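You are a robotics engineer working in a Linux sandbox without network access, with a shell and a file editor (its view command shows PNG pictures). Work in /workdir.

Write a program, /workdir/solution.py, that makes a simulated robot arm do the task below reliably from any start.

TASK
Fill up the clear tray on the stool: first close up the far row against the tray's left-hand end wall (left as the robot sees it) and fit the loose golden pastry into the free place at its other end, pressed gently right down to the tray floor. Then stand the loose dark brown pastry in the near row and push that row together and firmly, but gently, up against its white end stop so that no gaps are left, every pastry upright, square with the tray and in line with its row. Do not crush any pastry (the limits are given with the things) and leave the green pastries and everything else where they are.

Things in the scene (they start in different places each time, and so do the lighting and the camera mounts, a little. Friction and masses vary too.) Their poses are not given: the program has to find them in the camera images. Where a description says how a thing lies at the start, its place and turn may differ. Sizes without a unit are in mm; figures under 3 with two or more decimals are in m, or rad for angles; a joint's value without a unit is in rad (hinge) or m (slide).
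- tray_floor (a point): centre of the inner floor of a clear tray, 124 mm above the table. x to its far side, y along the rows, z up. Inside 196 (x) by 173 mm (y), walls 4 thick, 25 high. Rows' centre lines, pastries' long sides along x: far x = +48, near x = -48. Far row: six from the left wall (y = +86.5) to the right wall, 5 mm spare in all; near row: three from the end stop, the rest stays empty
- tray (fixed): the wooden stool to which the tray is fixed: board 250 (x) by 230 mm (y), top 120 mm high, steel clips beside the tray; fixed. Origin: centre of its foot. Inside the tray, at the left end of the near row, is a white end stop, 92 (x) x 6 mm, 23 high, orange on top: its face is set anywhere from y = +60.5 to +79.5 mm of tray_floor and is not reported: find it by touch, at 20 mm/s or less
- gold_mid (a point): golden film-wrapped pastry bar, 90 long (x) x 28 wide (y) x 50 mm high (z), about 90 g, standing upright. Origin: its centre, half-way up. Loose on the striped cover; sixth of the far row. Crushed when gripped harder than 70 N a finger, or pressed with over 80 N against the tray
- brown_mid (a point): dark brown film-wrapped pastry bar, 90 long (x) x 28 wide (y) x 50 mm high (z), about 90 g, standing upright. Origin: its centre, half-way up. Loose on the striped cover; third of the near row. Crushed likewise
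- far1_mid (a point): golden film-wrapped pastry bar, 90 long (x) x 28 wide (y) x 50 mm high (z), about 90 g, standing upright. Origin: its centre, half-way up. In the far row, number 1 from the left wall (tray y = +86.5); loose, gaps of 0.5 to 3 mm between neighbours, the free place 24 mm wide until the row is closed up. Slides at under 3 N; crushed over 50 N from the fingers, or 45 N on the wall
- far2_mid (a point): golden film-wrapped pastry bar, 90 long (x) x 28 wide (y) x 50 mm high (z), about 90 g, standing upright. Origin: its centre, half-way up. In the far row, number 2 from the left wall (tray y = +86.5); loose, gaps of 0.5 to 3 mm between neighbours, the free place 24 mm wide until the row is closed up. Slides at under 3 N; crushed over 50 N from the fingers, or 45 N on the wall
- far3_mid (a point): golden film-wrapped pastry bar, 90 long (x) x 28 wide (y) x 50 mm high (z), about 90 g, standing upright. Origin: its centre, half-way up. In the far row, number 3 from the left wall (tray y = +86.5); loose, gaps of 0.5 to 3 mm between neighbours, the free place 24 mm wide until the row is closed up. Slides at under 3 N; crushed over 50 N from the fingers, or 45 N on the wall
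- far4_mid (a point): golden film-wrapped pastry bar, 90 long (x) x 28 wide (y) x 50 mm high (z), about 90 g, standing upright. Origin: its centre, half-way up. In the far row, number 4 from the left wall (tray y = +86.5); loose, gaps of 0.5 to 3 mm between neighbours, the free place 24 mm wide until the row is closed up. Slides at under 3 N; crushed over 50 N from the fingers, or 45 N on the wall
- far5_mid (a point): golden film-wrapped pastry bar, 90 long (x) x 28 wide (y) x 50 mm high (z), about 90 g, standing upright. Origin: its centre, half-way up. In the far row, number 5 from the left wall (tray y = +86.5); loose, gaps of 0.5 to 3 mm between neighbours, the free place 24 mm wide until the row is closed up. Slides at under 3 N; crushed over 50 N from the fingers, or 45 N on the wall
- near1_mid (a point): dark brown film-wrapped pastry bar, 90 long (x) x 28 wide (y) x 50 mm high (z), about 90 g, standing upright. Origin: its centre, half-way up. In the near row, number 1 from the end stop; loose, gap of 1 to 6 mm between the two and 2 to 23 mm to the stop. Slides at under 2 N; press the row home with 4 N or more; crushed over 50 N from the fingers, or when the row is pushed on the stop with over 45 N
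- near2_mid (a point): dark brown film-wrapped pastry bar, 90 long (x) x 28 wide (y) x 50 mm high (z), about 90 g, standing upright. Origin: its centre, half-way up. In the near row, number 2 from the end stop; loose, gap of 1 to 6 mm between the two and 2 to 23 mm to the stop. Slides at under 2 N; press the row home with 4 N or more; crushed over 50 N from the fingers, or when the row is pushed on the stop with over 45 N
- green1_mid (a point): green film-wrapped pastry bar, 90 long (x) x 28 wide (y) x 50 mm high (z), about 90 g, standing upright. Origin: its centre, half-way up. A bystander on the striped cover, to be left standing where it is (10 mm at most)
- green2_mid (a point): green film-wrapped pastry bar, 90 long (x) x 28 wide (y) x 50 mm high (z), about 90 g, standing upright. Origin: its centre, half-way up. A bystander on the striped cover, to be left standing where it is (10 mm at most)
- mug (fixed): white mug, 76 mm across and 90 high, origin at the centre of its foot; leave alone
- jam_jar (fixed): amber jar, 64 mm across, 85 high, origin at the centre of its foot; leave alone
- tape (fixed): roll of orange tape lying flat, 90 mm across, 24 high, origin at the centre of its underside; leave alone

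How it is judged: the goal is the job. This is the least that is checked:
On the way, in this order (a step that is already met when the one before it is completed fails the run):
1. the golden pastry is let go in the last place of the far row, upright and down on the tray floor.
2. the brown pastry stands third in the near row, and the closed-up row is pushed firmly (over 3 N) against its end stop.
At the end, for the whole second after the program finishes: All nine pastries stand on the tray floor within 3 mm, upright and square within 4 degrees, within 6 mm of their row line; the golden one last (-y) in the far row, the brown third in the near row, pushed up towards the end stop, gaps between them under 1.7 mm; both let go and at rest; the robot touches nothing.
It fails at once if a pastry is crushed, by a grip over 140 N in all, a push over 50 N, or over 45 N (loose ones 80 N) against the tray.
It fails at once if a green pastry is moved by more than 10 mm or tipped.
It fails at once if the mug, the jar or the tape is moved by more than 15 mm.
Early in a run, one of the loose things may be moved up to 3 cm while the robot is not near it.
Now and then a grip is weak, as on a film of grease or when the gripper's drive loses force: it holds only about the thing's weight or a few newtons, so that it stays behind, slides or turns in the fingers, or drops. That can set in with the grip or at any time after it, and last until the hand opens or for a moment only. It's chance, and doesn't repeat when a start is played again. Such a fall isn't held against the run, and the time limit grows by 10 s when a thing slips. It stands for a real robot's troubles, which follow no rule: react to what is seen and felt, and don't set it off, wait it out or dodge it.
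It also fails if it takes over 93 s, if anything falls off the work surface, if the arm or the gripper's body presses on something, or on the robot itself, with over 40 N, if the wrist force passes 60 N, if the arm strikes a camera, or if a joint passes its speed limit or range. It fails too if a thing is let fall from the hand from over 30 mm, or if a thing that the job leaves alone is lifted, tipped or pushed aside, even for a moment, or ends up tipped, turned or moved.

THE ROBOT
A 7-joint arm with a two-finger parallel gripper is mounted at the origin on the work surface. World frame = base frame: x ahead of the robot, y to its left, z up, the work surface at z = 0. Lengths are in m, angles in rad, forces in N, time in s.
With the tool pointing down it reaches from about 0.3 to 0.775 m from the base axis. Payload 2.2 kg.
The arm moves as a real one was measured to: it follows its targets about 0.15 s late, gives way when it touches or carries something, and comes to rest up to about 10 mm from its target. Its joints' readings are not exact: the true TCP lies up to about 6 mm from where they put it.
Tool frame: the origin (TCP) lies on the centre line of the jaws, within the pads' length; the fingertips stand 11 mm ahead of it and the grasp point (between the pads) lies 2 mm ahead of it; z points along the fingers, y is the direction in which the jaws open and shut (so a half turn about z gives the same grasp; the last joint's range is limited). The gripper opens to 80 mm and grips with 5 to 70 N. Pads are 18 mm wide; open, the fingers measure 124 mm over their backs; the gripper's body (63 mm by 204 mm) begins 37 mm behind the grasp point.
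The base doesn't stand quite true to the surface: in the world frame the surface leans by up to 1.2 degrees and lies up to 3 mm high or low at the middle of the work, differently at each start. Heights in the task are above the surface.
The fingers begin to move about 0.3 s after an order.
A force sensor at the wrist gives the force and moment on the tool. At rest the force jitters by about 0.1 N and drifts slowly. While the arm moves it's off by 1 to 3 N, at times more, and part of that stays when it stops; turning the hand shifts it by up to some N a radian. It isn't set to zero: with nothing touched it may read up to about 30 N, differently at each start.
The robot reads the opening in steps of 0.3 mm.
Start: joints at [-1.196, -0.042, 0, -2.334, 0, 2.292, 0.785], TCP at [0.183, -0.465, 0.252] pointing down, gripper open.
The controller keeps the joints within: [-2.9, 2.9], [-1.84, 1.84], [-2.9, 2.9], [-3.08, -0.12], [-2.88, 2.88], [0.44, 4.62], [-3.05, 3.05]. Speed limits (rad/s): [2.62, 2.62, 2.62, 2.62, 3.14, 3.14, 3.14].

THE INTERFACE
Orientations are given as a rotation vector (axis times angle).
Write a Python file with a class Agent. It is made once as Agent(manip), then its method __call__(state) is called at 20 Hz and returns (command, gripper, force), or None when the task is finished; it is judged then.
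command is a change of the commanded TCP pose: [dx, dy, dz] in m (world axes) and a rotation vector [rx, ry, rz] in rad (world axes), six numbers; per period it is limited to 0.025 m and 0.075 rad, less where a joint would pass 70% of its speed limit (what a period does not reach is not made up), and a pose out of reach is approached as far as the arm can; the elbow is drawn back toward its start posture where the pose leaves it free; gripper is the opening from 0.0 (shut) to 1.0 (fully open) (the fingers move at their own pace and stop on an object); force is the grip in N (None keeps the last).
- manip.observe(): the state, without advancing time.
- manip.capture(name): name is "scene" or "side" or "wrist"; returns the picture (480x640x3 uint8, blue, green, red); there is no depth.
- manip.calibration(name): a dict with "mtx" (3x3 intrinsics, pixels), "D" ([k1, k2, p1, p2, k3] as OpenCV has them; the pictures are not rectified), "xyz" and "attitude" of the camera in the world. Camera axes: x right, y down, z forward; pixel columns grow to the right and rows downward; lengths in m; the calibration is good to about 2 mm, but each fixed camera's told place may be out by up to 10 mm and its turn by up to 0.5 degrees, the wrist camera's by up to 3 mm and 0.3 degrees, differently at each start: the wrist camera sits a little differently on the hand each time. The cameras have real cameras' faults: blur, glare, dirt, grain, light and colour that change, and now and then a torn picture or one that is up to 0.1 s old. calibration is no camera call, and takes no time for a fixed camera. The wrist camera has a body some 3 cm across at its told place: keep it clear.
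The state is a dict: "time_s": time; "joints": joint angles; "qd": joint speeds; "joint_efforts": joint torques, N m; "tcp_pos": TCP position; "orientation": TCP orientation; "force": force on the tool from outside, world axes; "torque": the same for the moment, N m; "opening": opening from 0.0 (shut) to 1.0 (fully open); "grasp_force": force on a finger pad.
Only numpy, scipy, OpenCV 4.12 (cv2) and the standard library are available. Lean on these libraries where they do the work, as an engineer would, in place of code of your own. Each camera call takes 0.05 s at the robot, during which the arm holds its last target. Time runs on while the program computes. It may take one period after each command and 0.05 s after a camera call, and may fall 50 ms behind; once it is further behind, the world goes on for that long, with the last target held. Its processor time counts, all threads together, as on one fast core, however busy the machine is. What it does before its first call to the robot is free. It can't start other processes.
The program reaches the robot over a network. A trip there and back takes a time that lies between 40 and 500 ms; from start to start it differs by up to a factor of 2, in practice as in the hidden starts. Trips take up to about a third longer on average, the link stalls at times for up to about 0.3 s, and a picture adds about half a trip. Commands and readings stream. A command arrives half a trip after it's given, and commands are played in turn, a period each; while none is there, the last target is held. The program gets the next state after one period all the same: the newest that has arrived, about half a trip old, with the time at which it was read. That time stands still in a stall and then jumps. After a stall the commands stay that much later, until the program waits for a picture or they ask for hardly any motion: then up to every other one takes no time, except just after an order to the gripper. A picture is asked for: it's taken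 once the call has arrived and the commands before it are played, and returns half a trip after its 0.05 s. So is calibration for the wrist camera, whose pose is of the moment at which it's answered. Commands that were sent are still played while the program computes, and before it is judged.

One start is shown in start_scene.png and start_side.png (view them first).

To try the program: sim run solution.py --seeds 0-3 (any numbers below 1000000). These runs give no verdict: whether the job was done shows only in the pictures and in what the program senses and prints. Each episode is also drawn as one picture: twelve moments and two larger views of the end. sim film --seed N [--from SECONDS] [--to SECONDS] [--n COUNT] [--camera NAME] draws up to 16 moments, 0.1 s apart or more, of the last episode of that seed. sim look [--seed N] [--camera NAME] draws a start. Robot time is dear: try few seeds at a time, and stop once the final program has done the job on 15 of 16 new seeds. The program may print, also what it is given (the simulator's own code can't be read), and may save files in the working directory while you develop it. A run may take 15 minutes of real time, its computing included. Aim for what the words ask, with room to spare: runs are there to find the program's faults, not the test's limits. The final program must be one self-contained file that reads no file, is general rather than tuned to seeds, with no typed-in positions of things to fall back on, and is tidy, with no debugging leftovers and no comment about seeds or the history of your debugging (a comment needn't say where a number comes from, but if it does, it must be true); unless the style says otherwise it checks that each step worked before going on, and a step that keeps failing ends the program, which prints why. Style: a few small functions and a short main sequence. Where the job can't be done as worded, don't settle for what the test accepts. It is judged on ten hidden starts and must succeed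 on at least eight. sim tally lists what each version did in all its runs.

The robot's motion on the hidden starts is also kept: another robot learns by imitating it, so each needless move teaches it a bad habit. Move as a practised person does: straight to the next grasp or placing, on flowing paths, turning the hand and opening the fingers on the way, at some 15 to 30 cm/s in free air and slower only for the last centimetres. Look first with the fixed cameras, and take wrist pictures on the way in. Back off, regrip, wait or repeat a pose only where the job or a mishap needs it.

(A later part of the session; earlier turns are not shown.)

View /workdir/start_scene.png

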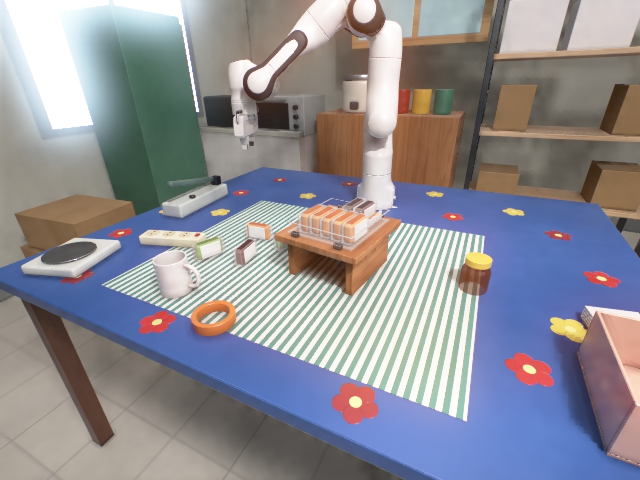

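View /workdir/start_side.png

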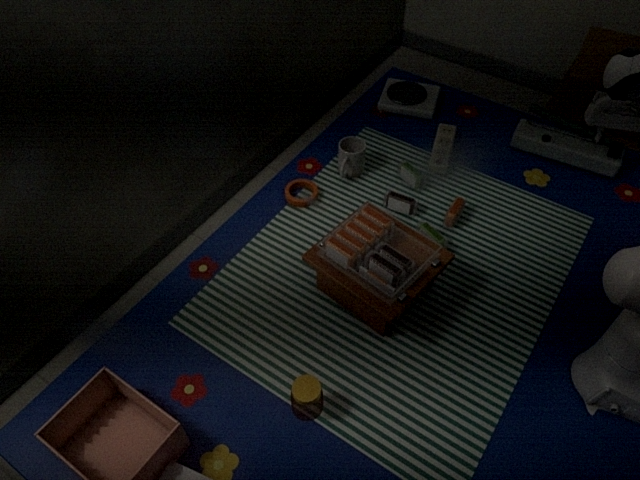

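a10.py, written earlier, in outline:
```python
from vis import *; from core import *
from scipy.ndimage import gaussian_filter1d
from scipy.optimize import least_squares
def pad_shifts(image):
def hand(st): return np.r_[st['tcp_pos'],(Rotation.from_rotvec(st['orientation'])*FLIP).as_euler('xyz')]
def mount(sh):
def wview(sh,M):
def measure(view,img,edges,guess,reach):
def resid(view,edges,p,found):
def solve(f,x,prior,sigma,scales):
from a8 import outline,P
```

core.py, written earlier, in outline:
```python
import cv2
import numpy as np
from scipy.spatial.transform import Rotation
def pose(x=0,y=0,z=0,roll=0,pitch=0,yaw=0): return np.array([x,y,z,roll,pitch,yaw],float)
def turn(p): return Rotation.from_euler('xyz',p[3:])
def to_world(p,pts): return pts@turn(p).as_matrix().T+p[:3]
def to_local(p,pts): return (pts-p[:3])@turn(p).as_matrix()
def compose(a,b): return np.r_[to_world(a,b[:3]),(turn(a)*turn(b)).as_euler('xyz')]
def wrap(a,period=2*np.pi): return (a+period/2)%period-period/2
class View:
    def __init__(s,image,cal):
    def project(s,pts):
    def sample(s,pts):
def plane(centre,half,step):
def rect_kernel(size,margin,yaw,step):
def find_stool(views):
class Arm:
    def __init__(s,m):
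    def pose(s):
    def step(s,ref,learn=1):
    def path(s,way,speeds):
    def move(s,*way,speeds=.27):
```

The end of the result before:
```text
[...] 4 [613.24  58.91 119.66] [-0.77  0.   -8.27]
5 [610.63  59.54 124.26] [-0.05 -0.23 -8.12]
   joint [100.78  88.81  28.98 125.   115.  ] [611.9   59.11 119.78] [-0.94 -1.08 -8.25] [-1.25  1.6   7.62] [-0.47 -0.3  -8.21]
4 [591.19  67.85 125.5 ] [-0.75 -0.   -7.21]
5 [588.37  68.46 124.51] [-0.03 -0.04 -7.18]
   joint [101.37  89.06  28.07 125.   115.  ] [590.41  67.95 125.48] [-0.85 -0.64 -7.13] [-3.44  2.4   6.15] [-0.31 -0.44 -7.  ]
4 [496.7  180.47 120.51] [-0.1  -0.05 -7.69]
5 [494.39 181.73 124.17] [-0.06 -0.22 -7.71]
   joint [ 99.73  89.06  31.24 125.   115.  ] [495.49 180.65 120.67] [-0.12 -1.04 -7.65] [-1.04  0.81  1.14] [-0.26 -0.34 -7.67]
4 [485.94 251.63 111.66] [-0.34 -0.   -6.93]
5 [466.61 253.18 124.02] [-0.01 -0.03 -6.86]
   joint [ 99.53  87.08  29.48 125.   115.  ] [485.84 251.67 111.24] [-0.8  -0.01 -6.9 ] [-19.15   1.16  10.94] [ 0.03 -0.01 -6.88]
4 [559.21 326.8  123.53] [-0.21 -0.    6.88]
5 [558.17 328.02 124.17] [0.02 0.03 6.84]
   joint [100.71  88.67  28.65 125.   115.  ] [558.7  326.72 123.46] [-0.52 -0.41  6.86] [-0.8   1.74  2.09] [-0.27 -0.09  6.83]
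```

```bash
cd /workdir; cat > a11.py <<'E'
from a10 import *
out=[];out2=[]
for log,sh in P:
    M=mount(sh[2]); t0,_=find_stool([View(x[1],x[2]) for x in sh[:2]]); tray=t0
    sig=np.array([.03,.03,.01,.012,.012,.1]); B=outline(.124,.114,-.004,0,10); R=outline(.1,.0885,.025,.004,10)
    v=wview(sh[4],M); L=np.log(cv2.GaussianBlur(v.image.astype(np.float32),(0,0),.7)+8)
    for E,I,reach,sc in ((B,L[...,0]-L[...,1],.025,(30,15,8,4,2)),(R,L[...,0],.005,(6,3,2,1,1)),(R,L[...,0],.002,(2,1,.7,.5))):
        f,ok,_=measure(v,I,E,tray,reach); tray=solve(lambda p:ok*resid(v,E,p,f),tray,t0,sig,sc)
    print(tray[:3]*1e3,np.degrees(tray[3:]),(ok*resid(v,E,tray,f)).round(1))
    o=[v.sample(to_world(tray,plane([x,y,.05],(.05,.022),.0002)))[::-1,::-1] for x,y in ((.048,-.0485),(-.048,.012))]
    o=np.hstack([np.clip(i*110/i.mean(),0,255).astype(np.uint8) for i in o]); o[[250-165,250+165],::4]=255; o[::4,[110-40,110+40]]=255; out.append(o)
cv2.imwrite('pics/a.png',grid(out,4))
for (log,sh),k in zip(P,range(8)):
    v=wview(sh[3],mount(sh[2])); o=v.sample(plane([.6,-.2,.05],(.25,.25),.001))[::-1,::-1]; o=np.clip(o*110/o.mean(),0,255).astype(np.uint8)
    t0,_=find_stool([View(x[1],x[2]) for x in sh[:2]]); c=to_world(t0,np.array([[.125,-.115,0],[-.125,-.115,0]])); c=np.c_[.05-c[:,1],.85-c[:,0]]*1e3; cv2.line(o,*map(tuple,c.astype(int)),(0,0,255))
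    out2.append(o)
cv2.imwrite('pics/b.png',grid(out2,4))
E
python3 a11.py
```

View /workdir/pics/a.png

View /workdir/pics/b.png

```text
[591.05 129.94 126.42] [ 0.17 -0.06 -7.86] [-0.2 -1.8  0.1  0.1 -2.4  0.1 -0.7  0.4  0.  -0.   0.   0.   0.   0.   0.   0.  -0.  -0.  -0.   0.  -0.  -0.   0.3 -0.4 -0.  -0.  -0.  -0.   0.4 -0.   0.   0.   0.
  0.   0.   0.  -0.  -0.  -0.  -0. ]
[612.23 107.63 112.55] [-0.07  0.2  -5.08] [ 1.   1.   0.2  0.2 -0.2 -0.5 -0.2 -0.2 -3.1 -0.   0.   0.   0.  -0.   0.   0.   0.   0.   0.   0.  -0.  -0.   0.   0.3  0.3 -3.5 -1.5 -0.9 -2.7 -0.2 -0.2 -0.2 -0.3
  0.1  0.  -0.  -0.1  0.3  0.2  0.2]
[590.5  117.63 129.82] [ 0.04  0.19 -4.03] [ 0.4  3.5 -0.  -0.   1.1 -0.  -0.  -0.4 -0.   0.  -0.   0.   0.  -0.   0.   0.   0.  -0.  -0.  -0.   0.   0.   0.3  0.3 -0.  -0.  -0.  -0.1 -0.1 -0.1 -0.3 -0.3 -0.3
  0.1  0.1  0.1  0.1  0.1  0.   0. ]
[612.1   58.79 125.28] [-0.79 -0.11 -8.19] [ 0.7 -0.5 -0.   0.4  0.1  0.1 -0.2 -0.1 -0.   0.   0.   0.   0.   0.  -0.  -0.  -0.   0.   0.  -0.  -0.  -0.  -0.3 -0.3 -0.  -0.  -0.1  0.2  0.2  0.6 -0.  -0.   0.
  0.   0.1  0.1  0.1  0.1 -0.3 -0.3]
[590.31  67.32 131.66] [-0.68 -0.07 -7.05] [ 0.3 -0.1  0.2 -0.2  0.2 -0.6 -1.3  2.4 -0.   0.   0.   0.   0.   0.  -0.  -0.   0.   0.  -0.  -0.  -0.  -0.  -0.  -0.4 -0.  -0.  -0.  -0.   0.3  0.3 -0.3  0.1  0.1
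  0.1  0.1  0.   0.  -0.  -0.  -0.5]
[495.56 180.07 125.97] [-0.24  0.1  -7.53] [ 0.1  0.1  0.8  0.  -0.3  0.   0.  -0.3 -0.   0.  -0.  -0.  -0.  -0.  -0.  -0.   0.   0.   0.  -0.  -0.  -0.   0.3 -0.1 -0.1 -0.1 -0.1 -0.1  0.3 -0.1 -0.4 -0.   0.
  0.   0.   0.   0.4  0.  -0.  -0. ]
[486.48 253.23 115.79] [-0.62 -0.17 -6.83] [ 0.1 -0.2  2.   1.7 -3.7 -3.6 -2.1 -3.   0.  -0.   0.   0.   0.   0.  -0.  -0.  -0.  -0.  -0.   0.  -0.  -0.  -0.4 -0.2 -0.2  0.  -0.   0.2  0.9  0.5  0.   0.   0.
  0.   0.   0.   0.  -0.4 -0.4  0. ]
[558.88 326.26 128.67] [-0.78  0.04  6.9 ] [ 0.1  0.1  0.2 -0.1 -0.1 -0.  -0.3 -0.  -0.  -0.   0.   0.   0.   0.  -0.  -0.  -0.  -0.   0.   0.  -0.  -0.   0.  -0.2  0.1  0.  -0.1 -0.1  0.2  0.6 -0.  -0.  -0.
 -0.   0.   0.   0.   0.   0.   0. ]
```

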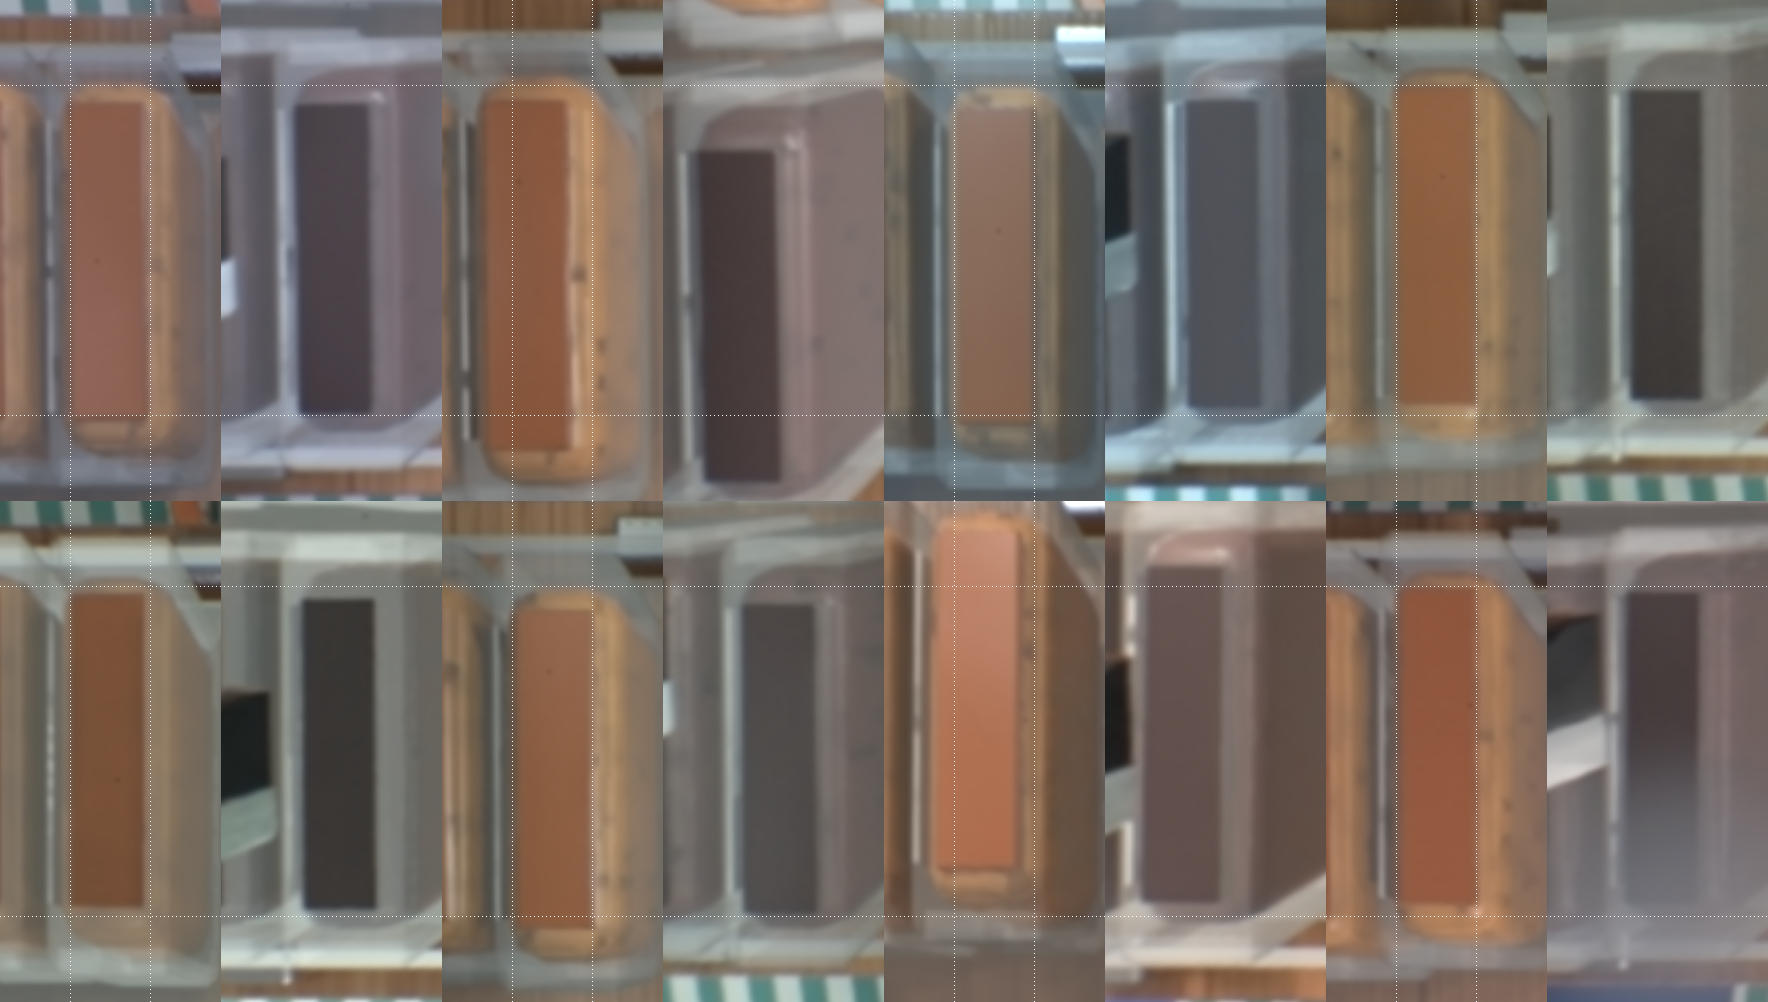

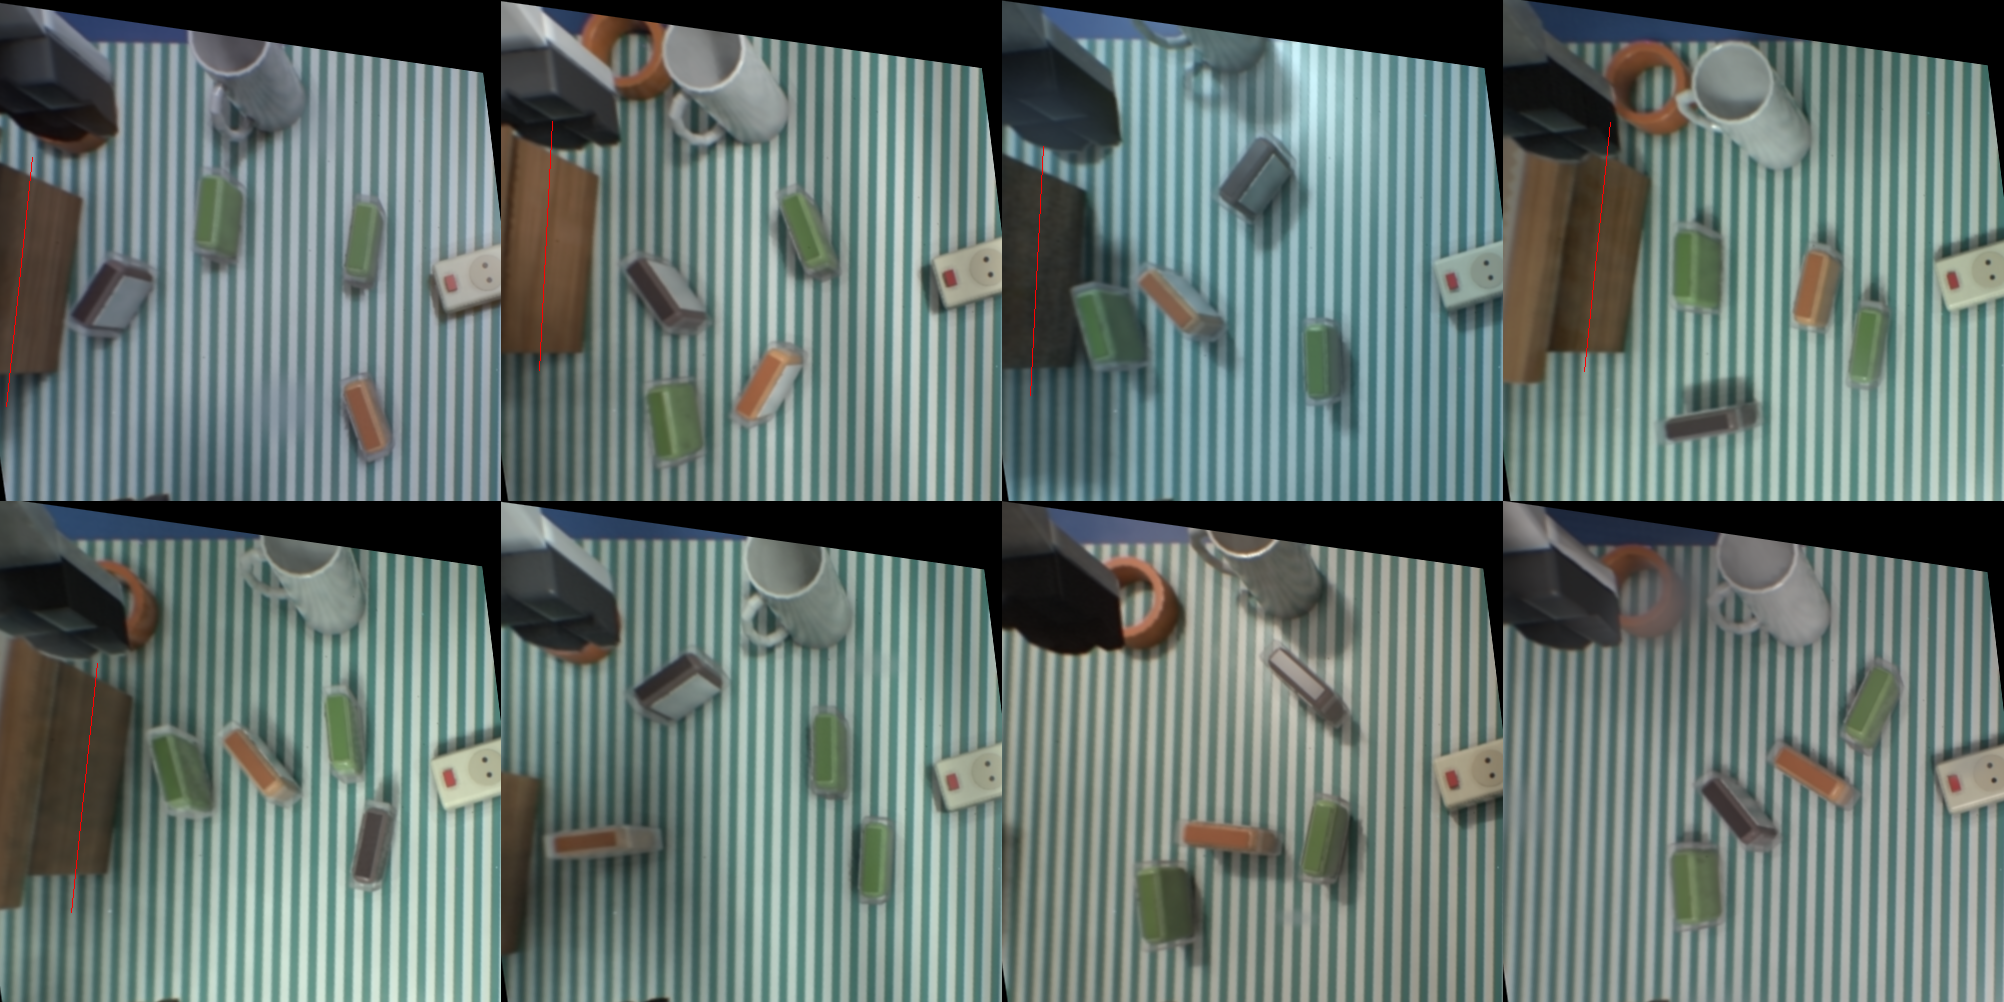

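```bash
cd /workdir; cat > v1.py <<'E'
from core import *
from scipy.ndimage import gaussian_filter1d, maximum_filter1d
STEP=.2e-3
def outline(hx,hy,z,nx,ny):
    c=np.array([[hx,-hy,z],[hx,hy,z],[-hx,hy,z],[-hx,-hy,z],[hx,-hy,z]])
    cuts=[np.linspace(p+(q-p)*.05,q-(q-p)*.05,n+1) for p,q,n in zip(c,c[1:],(ny,nx,ny,nx))]
    return np.vstack([np.stack([k[:-1],k[1:]],1) for k in cuts])
RIM=outline(.1,.0885,.025,10,10); TRAY_EDGES=np.vstack([RIM,outline(.1225,.1127,-.004,10,10)])
LABEL_EDGES=outline(.0315,.0076,0,4,2)
def tray_response(prof):
    g=gaussian_filter1d(prof,3,axis=1,order=1)/.012
    rim=np.minimum(np.roll(g[...,0],10,1),-np.roll(g[...,0],-10,1))
    r=np.vstack([rim[:len(RIM)],(g[...,0]-g[...,1])[len(RIM):]]).clip(0)
    return r/(r+1)
def label_response(prof):
    g=np.linalg.norm(gaussian_filter1d(prof,1.5,axis=1,order=1),axis=2); g=g/(g+.025)
    return g-.7*np.roll(maximum_filter1d(g,13,axis=1),13,1)
def fit_outline(view,edges,response,guess,span,sigma,pivot=(0,0,0),rounds=(1,.3,.1)):
    mid=edges.mean(1); n=np.cross(edges[:,1]-edges[:,0],[0,0,1]); n/=np.linalg.norm(n,axis=1,keepdims=True)
    strip=np.linspace(edges[:,0],edges[:,1],8,axis=1); rows=np.arange(len(edges)); p=guess.copy()
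    for k in rounds:
        half=int((k*span[:2].max()*1.3+.005)/STEP); s=np.arange(-half,half+1)*STEP
        uv=view.project(to_world(p,strip[:,:,None]+n[:,None,None]*s[:,None])).astype(np.float32)
        prof=cv2.remap(view.log,uv.reshape(-1,len(s),2),None,cv2.INTER_LINEAR,borderMode=cv2.BORDER_REPLICATE).reshape(len(edges),8,-1,3).mean(1)
        c=uv[:,4,half]; seen=(c>3).all(1)&(c<[636,365]).all(1)
        R=response(prof)*seen[:,None]
        ray=to_local(p,view.xyz)-mid; sight=n-np.outer((ray*n).sum(1)/ray[:,2],[0,0,1])
        basis=np.eye(6); up=to_local(p,view.xyz)-pivot; basis[2,:3]=up/up[2]
        J=np.c_[sight,np.cross(mid,sight)]@basis.T
        d=np.zeros(6)
        for i,j in ((1,5),(0,2),(1,5)):
            g=np.tile(d,(41,41,1)); u=np.linspace(-k,k,41); g[...,i],g[...,j]=np.meshgrid(u*span[i],u*span[j])
            g=g.reshape(-1,6); idx=np.clip(np.rint(g@J.T/STEP).astype(int)+half,0,2*half)
            zz=(g[:,2]+p[2]-guess[2])/sigma[2]
            d=g[(R[rows,idx].sum(1)-.05*zz**2).argmax()]
        base=p; p=compose(base,d@basis)
    Rw=R*(np.abs(s-(J@d)[:,None])<.0008); off=s[Rw.argmax(1)]; q=Rw.max(1)
    prior=-np.r_[0,0,base[2]-guess[2],base[3:5]-guess[3:5],0]
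    for _ in range(4):
        w=q/(1+((J@d-off)/.0003)**2)**2/.0002**2
        d=np.linalg.solve(J.T*w@J+np.diag(sigma**-2.),J.T*w@off+prior/sigma**2)
    p=compose(base,d@basis); p[5]=guess[5]+wrap(p[5]-guess[5])
    val=R[rows,np.clip(np.rint(J@d/STEP).astype(int)+half,0,2*half)]
    return p,val[seen].mean() if seen.any() else 0,val
def fit_tray(view,guess):
    return fit_outline(view,TRAY_EDGES,tray_response,guess,np.array([.025,.025,.015,0,0,.1]),np.array([1,1,.008,.01,.01,1]),(0,-.09,.02))
def fit_label(view,guess,reach=.006,dz=.008):
    return fit_outline(view,LABEL_EDGES,label_response,guess,np.array([reach,reach,1.5*dz,0,0,.2]),np.array([1,1,dz/2,1e-4,1e-4,1]),rounds=(1,.25))
def colour_maps(view,pts,step):
    L=cv2.remap(view.log,view.project(pts).astype(np.float32),None,cv2.INTER_LINEAR,borderValue=[np.nan]*3)
    S=cv2.GaussianBlur(view.log[:365:4,::4],(0,0),4).reshape(-1,3)
    T=np.array([[0,-1,1],[1,-1,0],[0,1,0]],np.float32).T
    r,b,l=np.moveaxis(np.nan_to_num(L@T-np.median(S@T,0)),2,0)
    return r,b,l
E
cat > a12.py <<'E'
from a10 import *
from v1 import *
import time
def wv(sh,M):
    v=wview(sh,M); v.log=np.log(cv2.GaussianBlur(v.image.astype(np.float32),(0,0),.7)+.1*v.image.mean()); return v
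if __name__=='__main__':
  out=[]
  for log,sh in P:
    M=mount(sh[2]); t0,_=find_stool([View(x[1],x[2]) for x in sh[:2]]); v=wv(sh[4],M)
    t=time.process_time(); tray,q,val=fit_tray(v,t0); print('TRAY',tray[:3]*1e3,np.degrees(tray[3:]),q,val.reshape(8,10).mean(1),time.process_time()-t)
    v5=wv(sh[5],M); t5,q,_=fit_outline(v5,TRAY_EDGES,tray_response,tray,np.array([.005,.005,.003,0,0,.02]),np.array([1,1,.001,.003,.003,1])); print('   view5',to_local(tray,t5[:3])*1e3,q)
    for vv,x,y in ((v,.048,-.0485),(v5,.048,-.0485),(v,.048,-.018),(v5,.048,-.018),(v,-.048,.012)):
        t=time.process_time(); p,q,val=fit_label(vv,compose(tray,pose(x,y,.05))); print('   ',to_local(tray,p[:3])*1e3,np.degrees(p[5]-tray[5]).round(1),'%.2f'%q,val.round(1),'%.3f'%(time.process_time()-t))
    r,b,l=colour_maps(wv(sh[3],M),plane([.6,-.2,.05],(.25,.25),.002),.002)
    out.append(np.hstack([r*150+100,-b*150+100,l*100+128])[::-1].clip(0,255).astype(np.uint8))
  cv2.imwrite('pics/a.png',grid(out,2))
E
python3 a12.py
```

View /workdir/pics/a.png

```text
TRAY [590.77 129.8  125.74] [-0.23 -0.79 -7.92] 0.5487992556381621 [0.4  0.   0.56 0.66 0.37 0.   0.41 0.44] 0.12426726700000001
   view5 [-0.64  1.09  0.43] 0.48482328098354815
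    [ 47.76 -47.23  47.37] 2.2 0.45 [0.6 0.5 0.2 0.3 0.3 0.5 0.5 0.5 0.6 0.5 0.4 0.6] 0.012
    [ 44.9  -46.82  48.14] 0.3 0.50 [0.5 0.4 0.4 0.4 0.4 0.4 0.5 0.5 0.6 0.6 0.6 0.6] 0.012
    [ 47.73 -18.94  48.81] 0.5 0.46 [0.6 0.5 0.3 0.3 0.4 0.4 0.5 0.6 0.5 0.6 0.4 0.3] 0.012
    [ 46.49 -18.5   50.75] 0.6 0.54 [0.5 0.5 0.5 0.5 0.5 0.5 0.5 0.6 0.7 0.6 0.6 0.6] 0.012
    [-49.98  14.43  47.08] 0.3 0.57 [0.7 0.8 0.5 0.3 0.3 0.3 0.6 0.6 0.7 0.7 0.7 0.7] 0.012
TRAY [605.34 106.79 128.22] [-0.73 -1.09 -5.15] 0.5358728380030422 [0.45 0.   0.55 0.67 0.46 0.   0.35 0.31] 0.10178455100000017
   view5 [-1.97  1.17  0.28] 0.4340184929285696
    [ 47.21 -47.37  52.3 ] -0.0 0.42 [0.7 0.5 0.1 0.  0.  0.2 0.5 0.6 0.6 0.6 0.6 0.5] 0.011
    [ 44.75 -45.67  46.96] 0.6 0.55 [0.4 0.4 0.5 0.4 0.5 0.7 0.  0.  0.8 0.6 0.6 0.6] 0.010
    [ 48.37 -16.31  46.48] -0.3 0.42 [0.5 0.5 0.5 0.5 0.5 0.4 0.  0.  0.5 0.5 0.5 0.6] 0.014
    [ 46.29 -16.77  50.32] 0.2 0.58 [0.5 0.5 0.4 0.5 0.6 0.6 0.  0.  0.7 0.7 0.7 0.6] 0.012
    [-50.42  13.8   45.34] -0.8 0.50 [0.7 0.7 0.6 0.5 0.4 0.2 0.6 0.6 0.7 0.5 0.3 0.1] 0.010
TRAY [590.56 117.27 128.85] [-0.7  -0.47 -4.18] 0.5179054392445995 [0.36 0.   0.51 0.67 0.31 0.   0.37 0.48] 0.0993305499999999
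   view5 [-2.5   1.12  0.79] 0.5013927528876939
    [ 46.52 -47.49  46.38] 0.0 0.44 [0.5 0.4 0.5 0.5 0.4 0.4 0.4 0.4 0.4 0.4 0.5 0.5] 0.012
    [ 43.3  -47.17  47.49] -0.1 0.53 [0.6 0.6 0.7 0.6 0.6 0.6 0.4 0.5 0.4 0.4 0.4 0.5] 0.012
    [ 49.23 -17.46  48.71] 0.2 0.45 [0.6 0.6 0.3 0.4 0.3 0.2 0.5 0.5 0.5 0.5 0.5 0.5] 0.012
    [ 46.65 -16.55  48.9 ] 0.4 0.55 [0.5 0.4 0.6 0.6 0.5 0.5 0.5 0.5 0.7 0.6 0.6 0.6] 0.012
    [-49.72  13.27  46.68] 0.9 0.55 [0.7 0.7 0.4 0.4 0.5 0.6 0.6 0.6 0.5 0.4 0.6 0.6] 0.012
TRAY [611.88  58.78 125.31] [-0.7  -0.89 -8.28] 0.5119591041232611 [0.41 0.   0.58 0.67 0.4  0.   0.38 0.22] 0.09718974699999983
   view5 [-0.76 -0.73  0.21] 0.3784549309270517
    [ 50.   -48.56  50.02] 0.1 0.46 [0.5 0.4 0.5 0.4 0.4 0.4 0.6 0.6 0.4 0.5 0.4 0.4] 0.012
    [ 47.88 -46.19  47.17] -0.1 0.43 [0.5 0.5 0.3 0.3 0.1 0.2 0.6 0.6 0.6 0.5 0.5 0.5] 0.012
    [ 48.49 -19.04  50.59] -0.1 0.46 [0.6 0.5 0.4 0.3 0.3 0.3 0.6 0.7 0.4 0.5 0.5 0.4] 0.012
    [ 46.9  -16.69  47.17] 0.6 0.50 [0.5 0.5 0.6 0.5 0.5 0.5 0.6 0.6 0.4 0.5 0.4 0.5] 0.012
    [-47.18  13.23  46.84] -0.4 0.51 [0.7 0.8 0.2 0.2 0.1 0.1 0.6 0.6 0.7 0.7 0.7 0.7] 0.012
TRAY [590.24  67.2  131.21] [-0.8  -0.28 -6.97] 0.5703774447165284 [0.51 0.   0.62 0.71 0.36 0.   0.37 0.4 ] 0.11331456699999976
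   view5 [-2.16  0.75  0.31] 0.556287000427095
    [ 49.38 -46.79  46.84] 0.2 0.57 [0.5 0.5 0.4 0.5 0.6 0.6 0.7 0.7 0.5 0.6 0.7 0.7] 0.021
    [ 46.58 -45.73  48.09] -0.3 0.64 [0.7 0.7 0.5 0.6 0.6 0.5 0.6 0.7 0.7 0.7 0.7 0.7] 0.012
    [ 49.8  -17.93  48.67] -0.0 0.61 [0.6 0.6 0.6 0.6 0.6 0.6 0.7 0.7 0.6 0.6 0.6 0.6] 0.012
    [ 48.07 -16.49  48.8 ] 0.0 0.67 [0.7 0.6 0.7 0.6 0.6 0.6 0.7 0.7 0.7 0.7 0.7 0.7] 0.012
    [-49.1   13.67  46.55] 0.1 0.54 [0.8 0.7 0.2 0.2 0.2 0.2 0.6 0.6 0.7 0.7 0.7 0.7] 0.011
TRAY [495.31 180.03 125.85] [-0.25 -1.09 -7.62] 0.5174551973124042 [0.41 0.   0.55 0.61 0.4  0.   0.4  0.32] 0.08750663399999992
   view5 [-0.68  0.2   0.5 ] 0.4499490815017825
    [ 45.4  -48.48  50.55] -0.6 0.41 [0.6 0.4 0.1 0.2 0.2 0.1 0.5 0.6 0.6 0.6 0.6 0.5] 0.012
    [ 43.64 -47.52  46.82] 0.0 0.55 [0.4 0.4 0.4 0.5 0.5 0.6 0.6 0.6 0.7 0.7 0.7 0.6] 0.012
    [ 46.93 -19.2   51.32] -0.4 0.44 [0.6 0.6 0.3 0.3 0.3 0.2 0.5 0.6 0.5 0.5 0.5 0.4] 0.011
    [ 47.21 -18.07  49.88] 0.6 0.60 [0.5 0.6 0.5 0.5 0.6 0.6 0.6 0.6 0.7 0.7 0.7 0.6] 0.012
    [-49.54  13.28  47.44] 0.1 0.60 [0.7 0.7 0.4 0.5 0.5 0.6 0.6 0.6 0.6 0.7 0.7 0.7] 0.013
TRAY [492.26 250.64 129.59] [-1.    0.13 -6.79] 0.42903767292458234 [0.23 0.   0.49 0.59 0.3  0.   0.42 0.12] 0.09858771900000018
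   view5 [-0.52  0.24  0.03] 0.5210332698312156
    [ 48.61 -47.2   48.24] -0.7 0.42 [0.2 0.4 0.3 0.4 0.4 0.4 0.4 0.4 0.5 0.5 0.6 0.7] 0.012
    [ 46.54 -47.    47.91] -0.7 0.54 [0.6 0.6 0.6 0.6 0.5 0.3 0.6 0.5 0.5 0.5 0.5 0.5] 0.012
    [ 47.84 -17.75  47.7 ] -0.7 0.42 [0.5 0.5 0.3 0.2 0.2 0.3 0.5 0.6 0.5 0.5 0.5 0.5] 0.012
    [ 45.73 -18.25  48.1 ] -0.0 0.52 [0.6 0.5 0.6 0.6 0.6 0.6 0.6 0.6 0.4 0.3 0.3 0.3] 0.012
    [-48.68  13.28  47.15] -0.4 0.64 [ 0.7  0.6  0.  -0.   0.   0.   0.6  0.7  0.6  0.6  0.6  0.6] 0.012
TRAY [558.8  326.2  128.71] [-0.44 -0.38  6.77] 0.5029894483838175 [0.39 0.   0.48 0.62 0.45 0.   0.33 0.25] 0.08690117300000022
   view5 [0.44 1.8  0.77] 0.5628936314426173
    [ 49.76 -47.87  49.12] 0.3 0.42 [0.5 0.4 0.3 0.3 0.3 0.3 0.6 0.6 0.5 0.5 0.4 0.4] 0.012
    [ 49.96 -45.86  47.  ] -0.7 0.52 [0.6 0.5 0.4 0.3 0.3 0.2 0.6 0.7 0.7 0.7 0.6 0.6] 0.012
    [ 46.58 -19.09  50.81] 1.4 0.47 [0.5 0.4 0.3 0.3 0.3 0.3 0.6 0.6 0.6 0.6 0.5 0.4] 0.012
    [ 47.04 -15.55  46.84] -0.4 0.55 [0.6 0.7 0.5 0.4 0.3 0.3 0.6 0.7 0.7 0.6 0.6 0.6] 0.012
    [-47.59  13.17  48.28] -0.4 0.56 [0.7 0.7 0.  0.  0.  0.  0.4 0.3 0.4 0.6 0.7 0.7] 0.012
```

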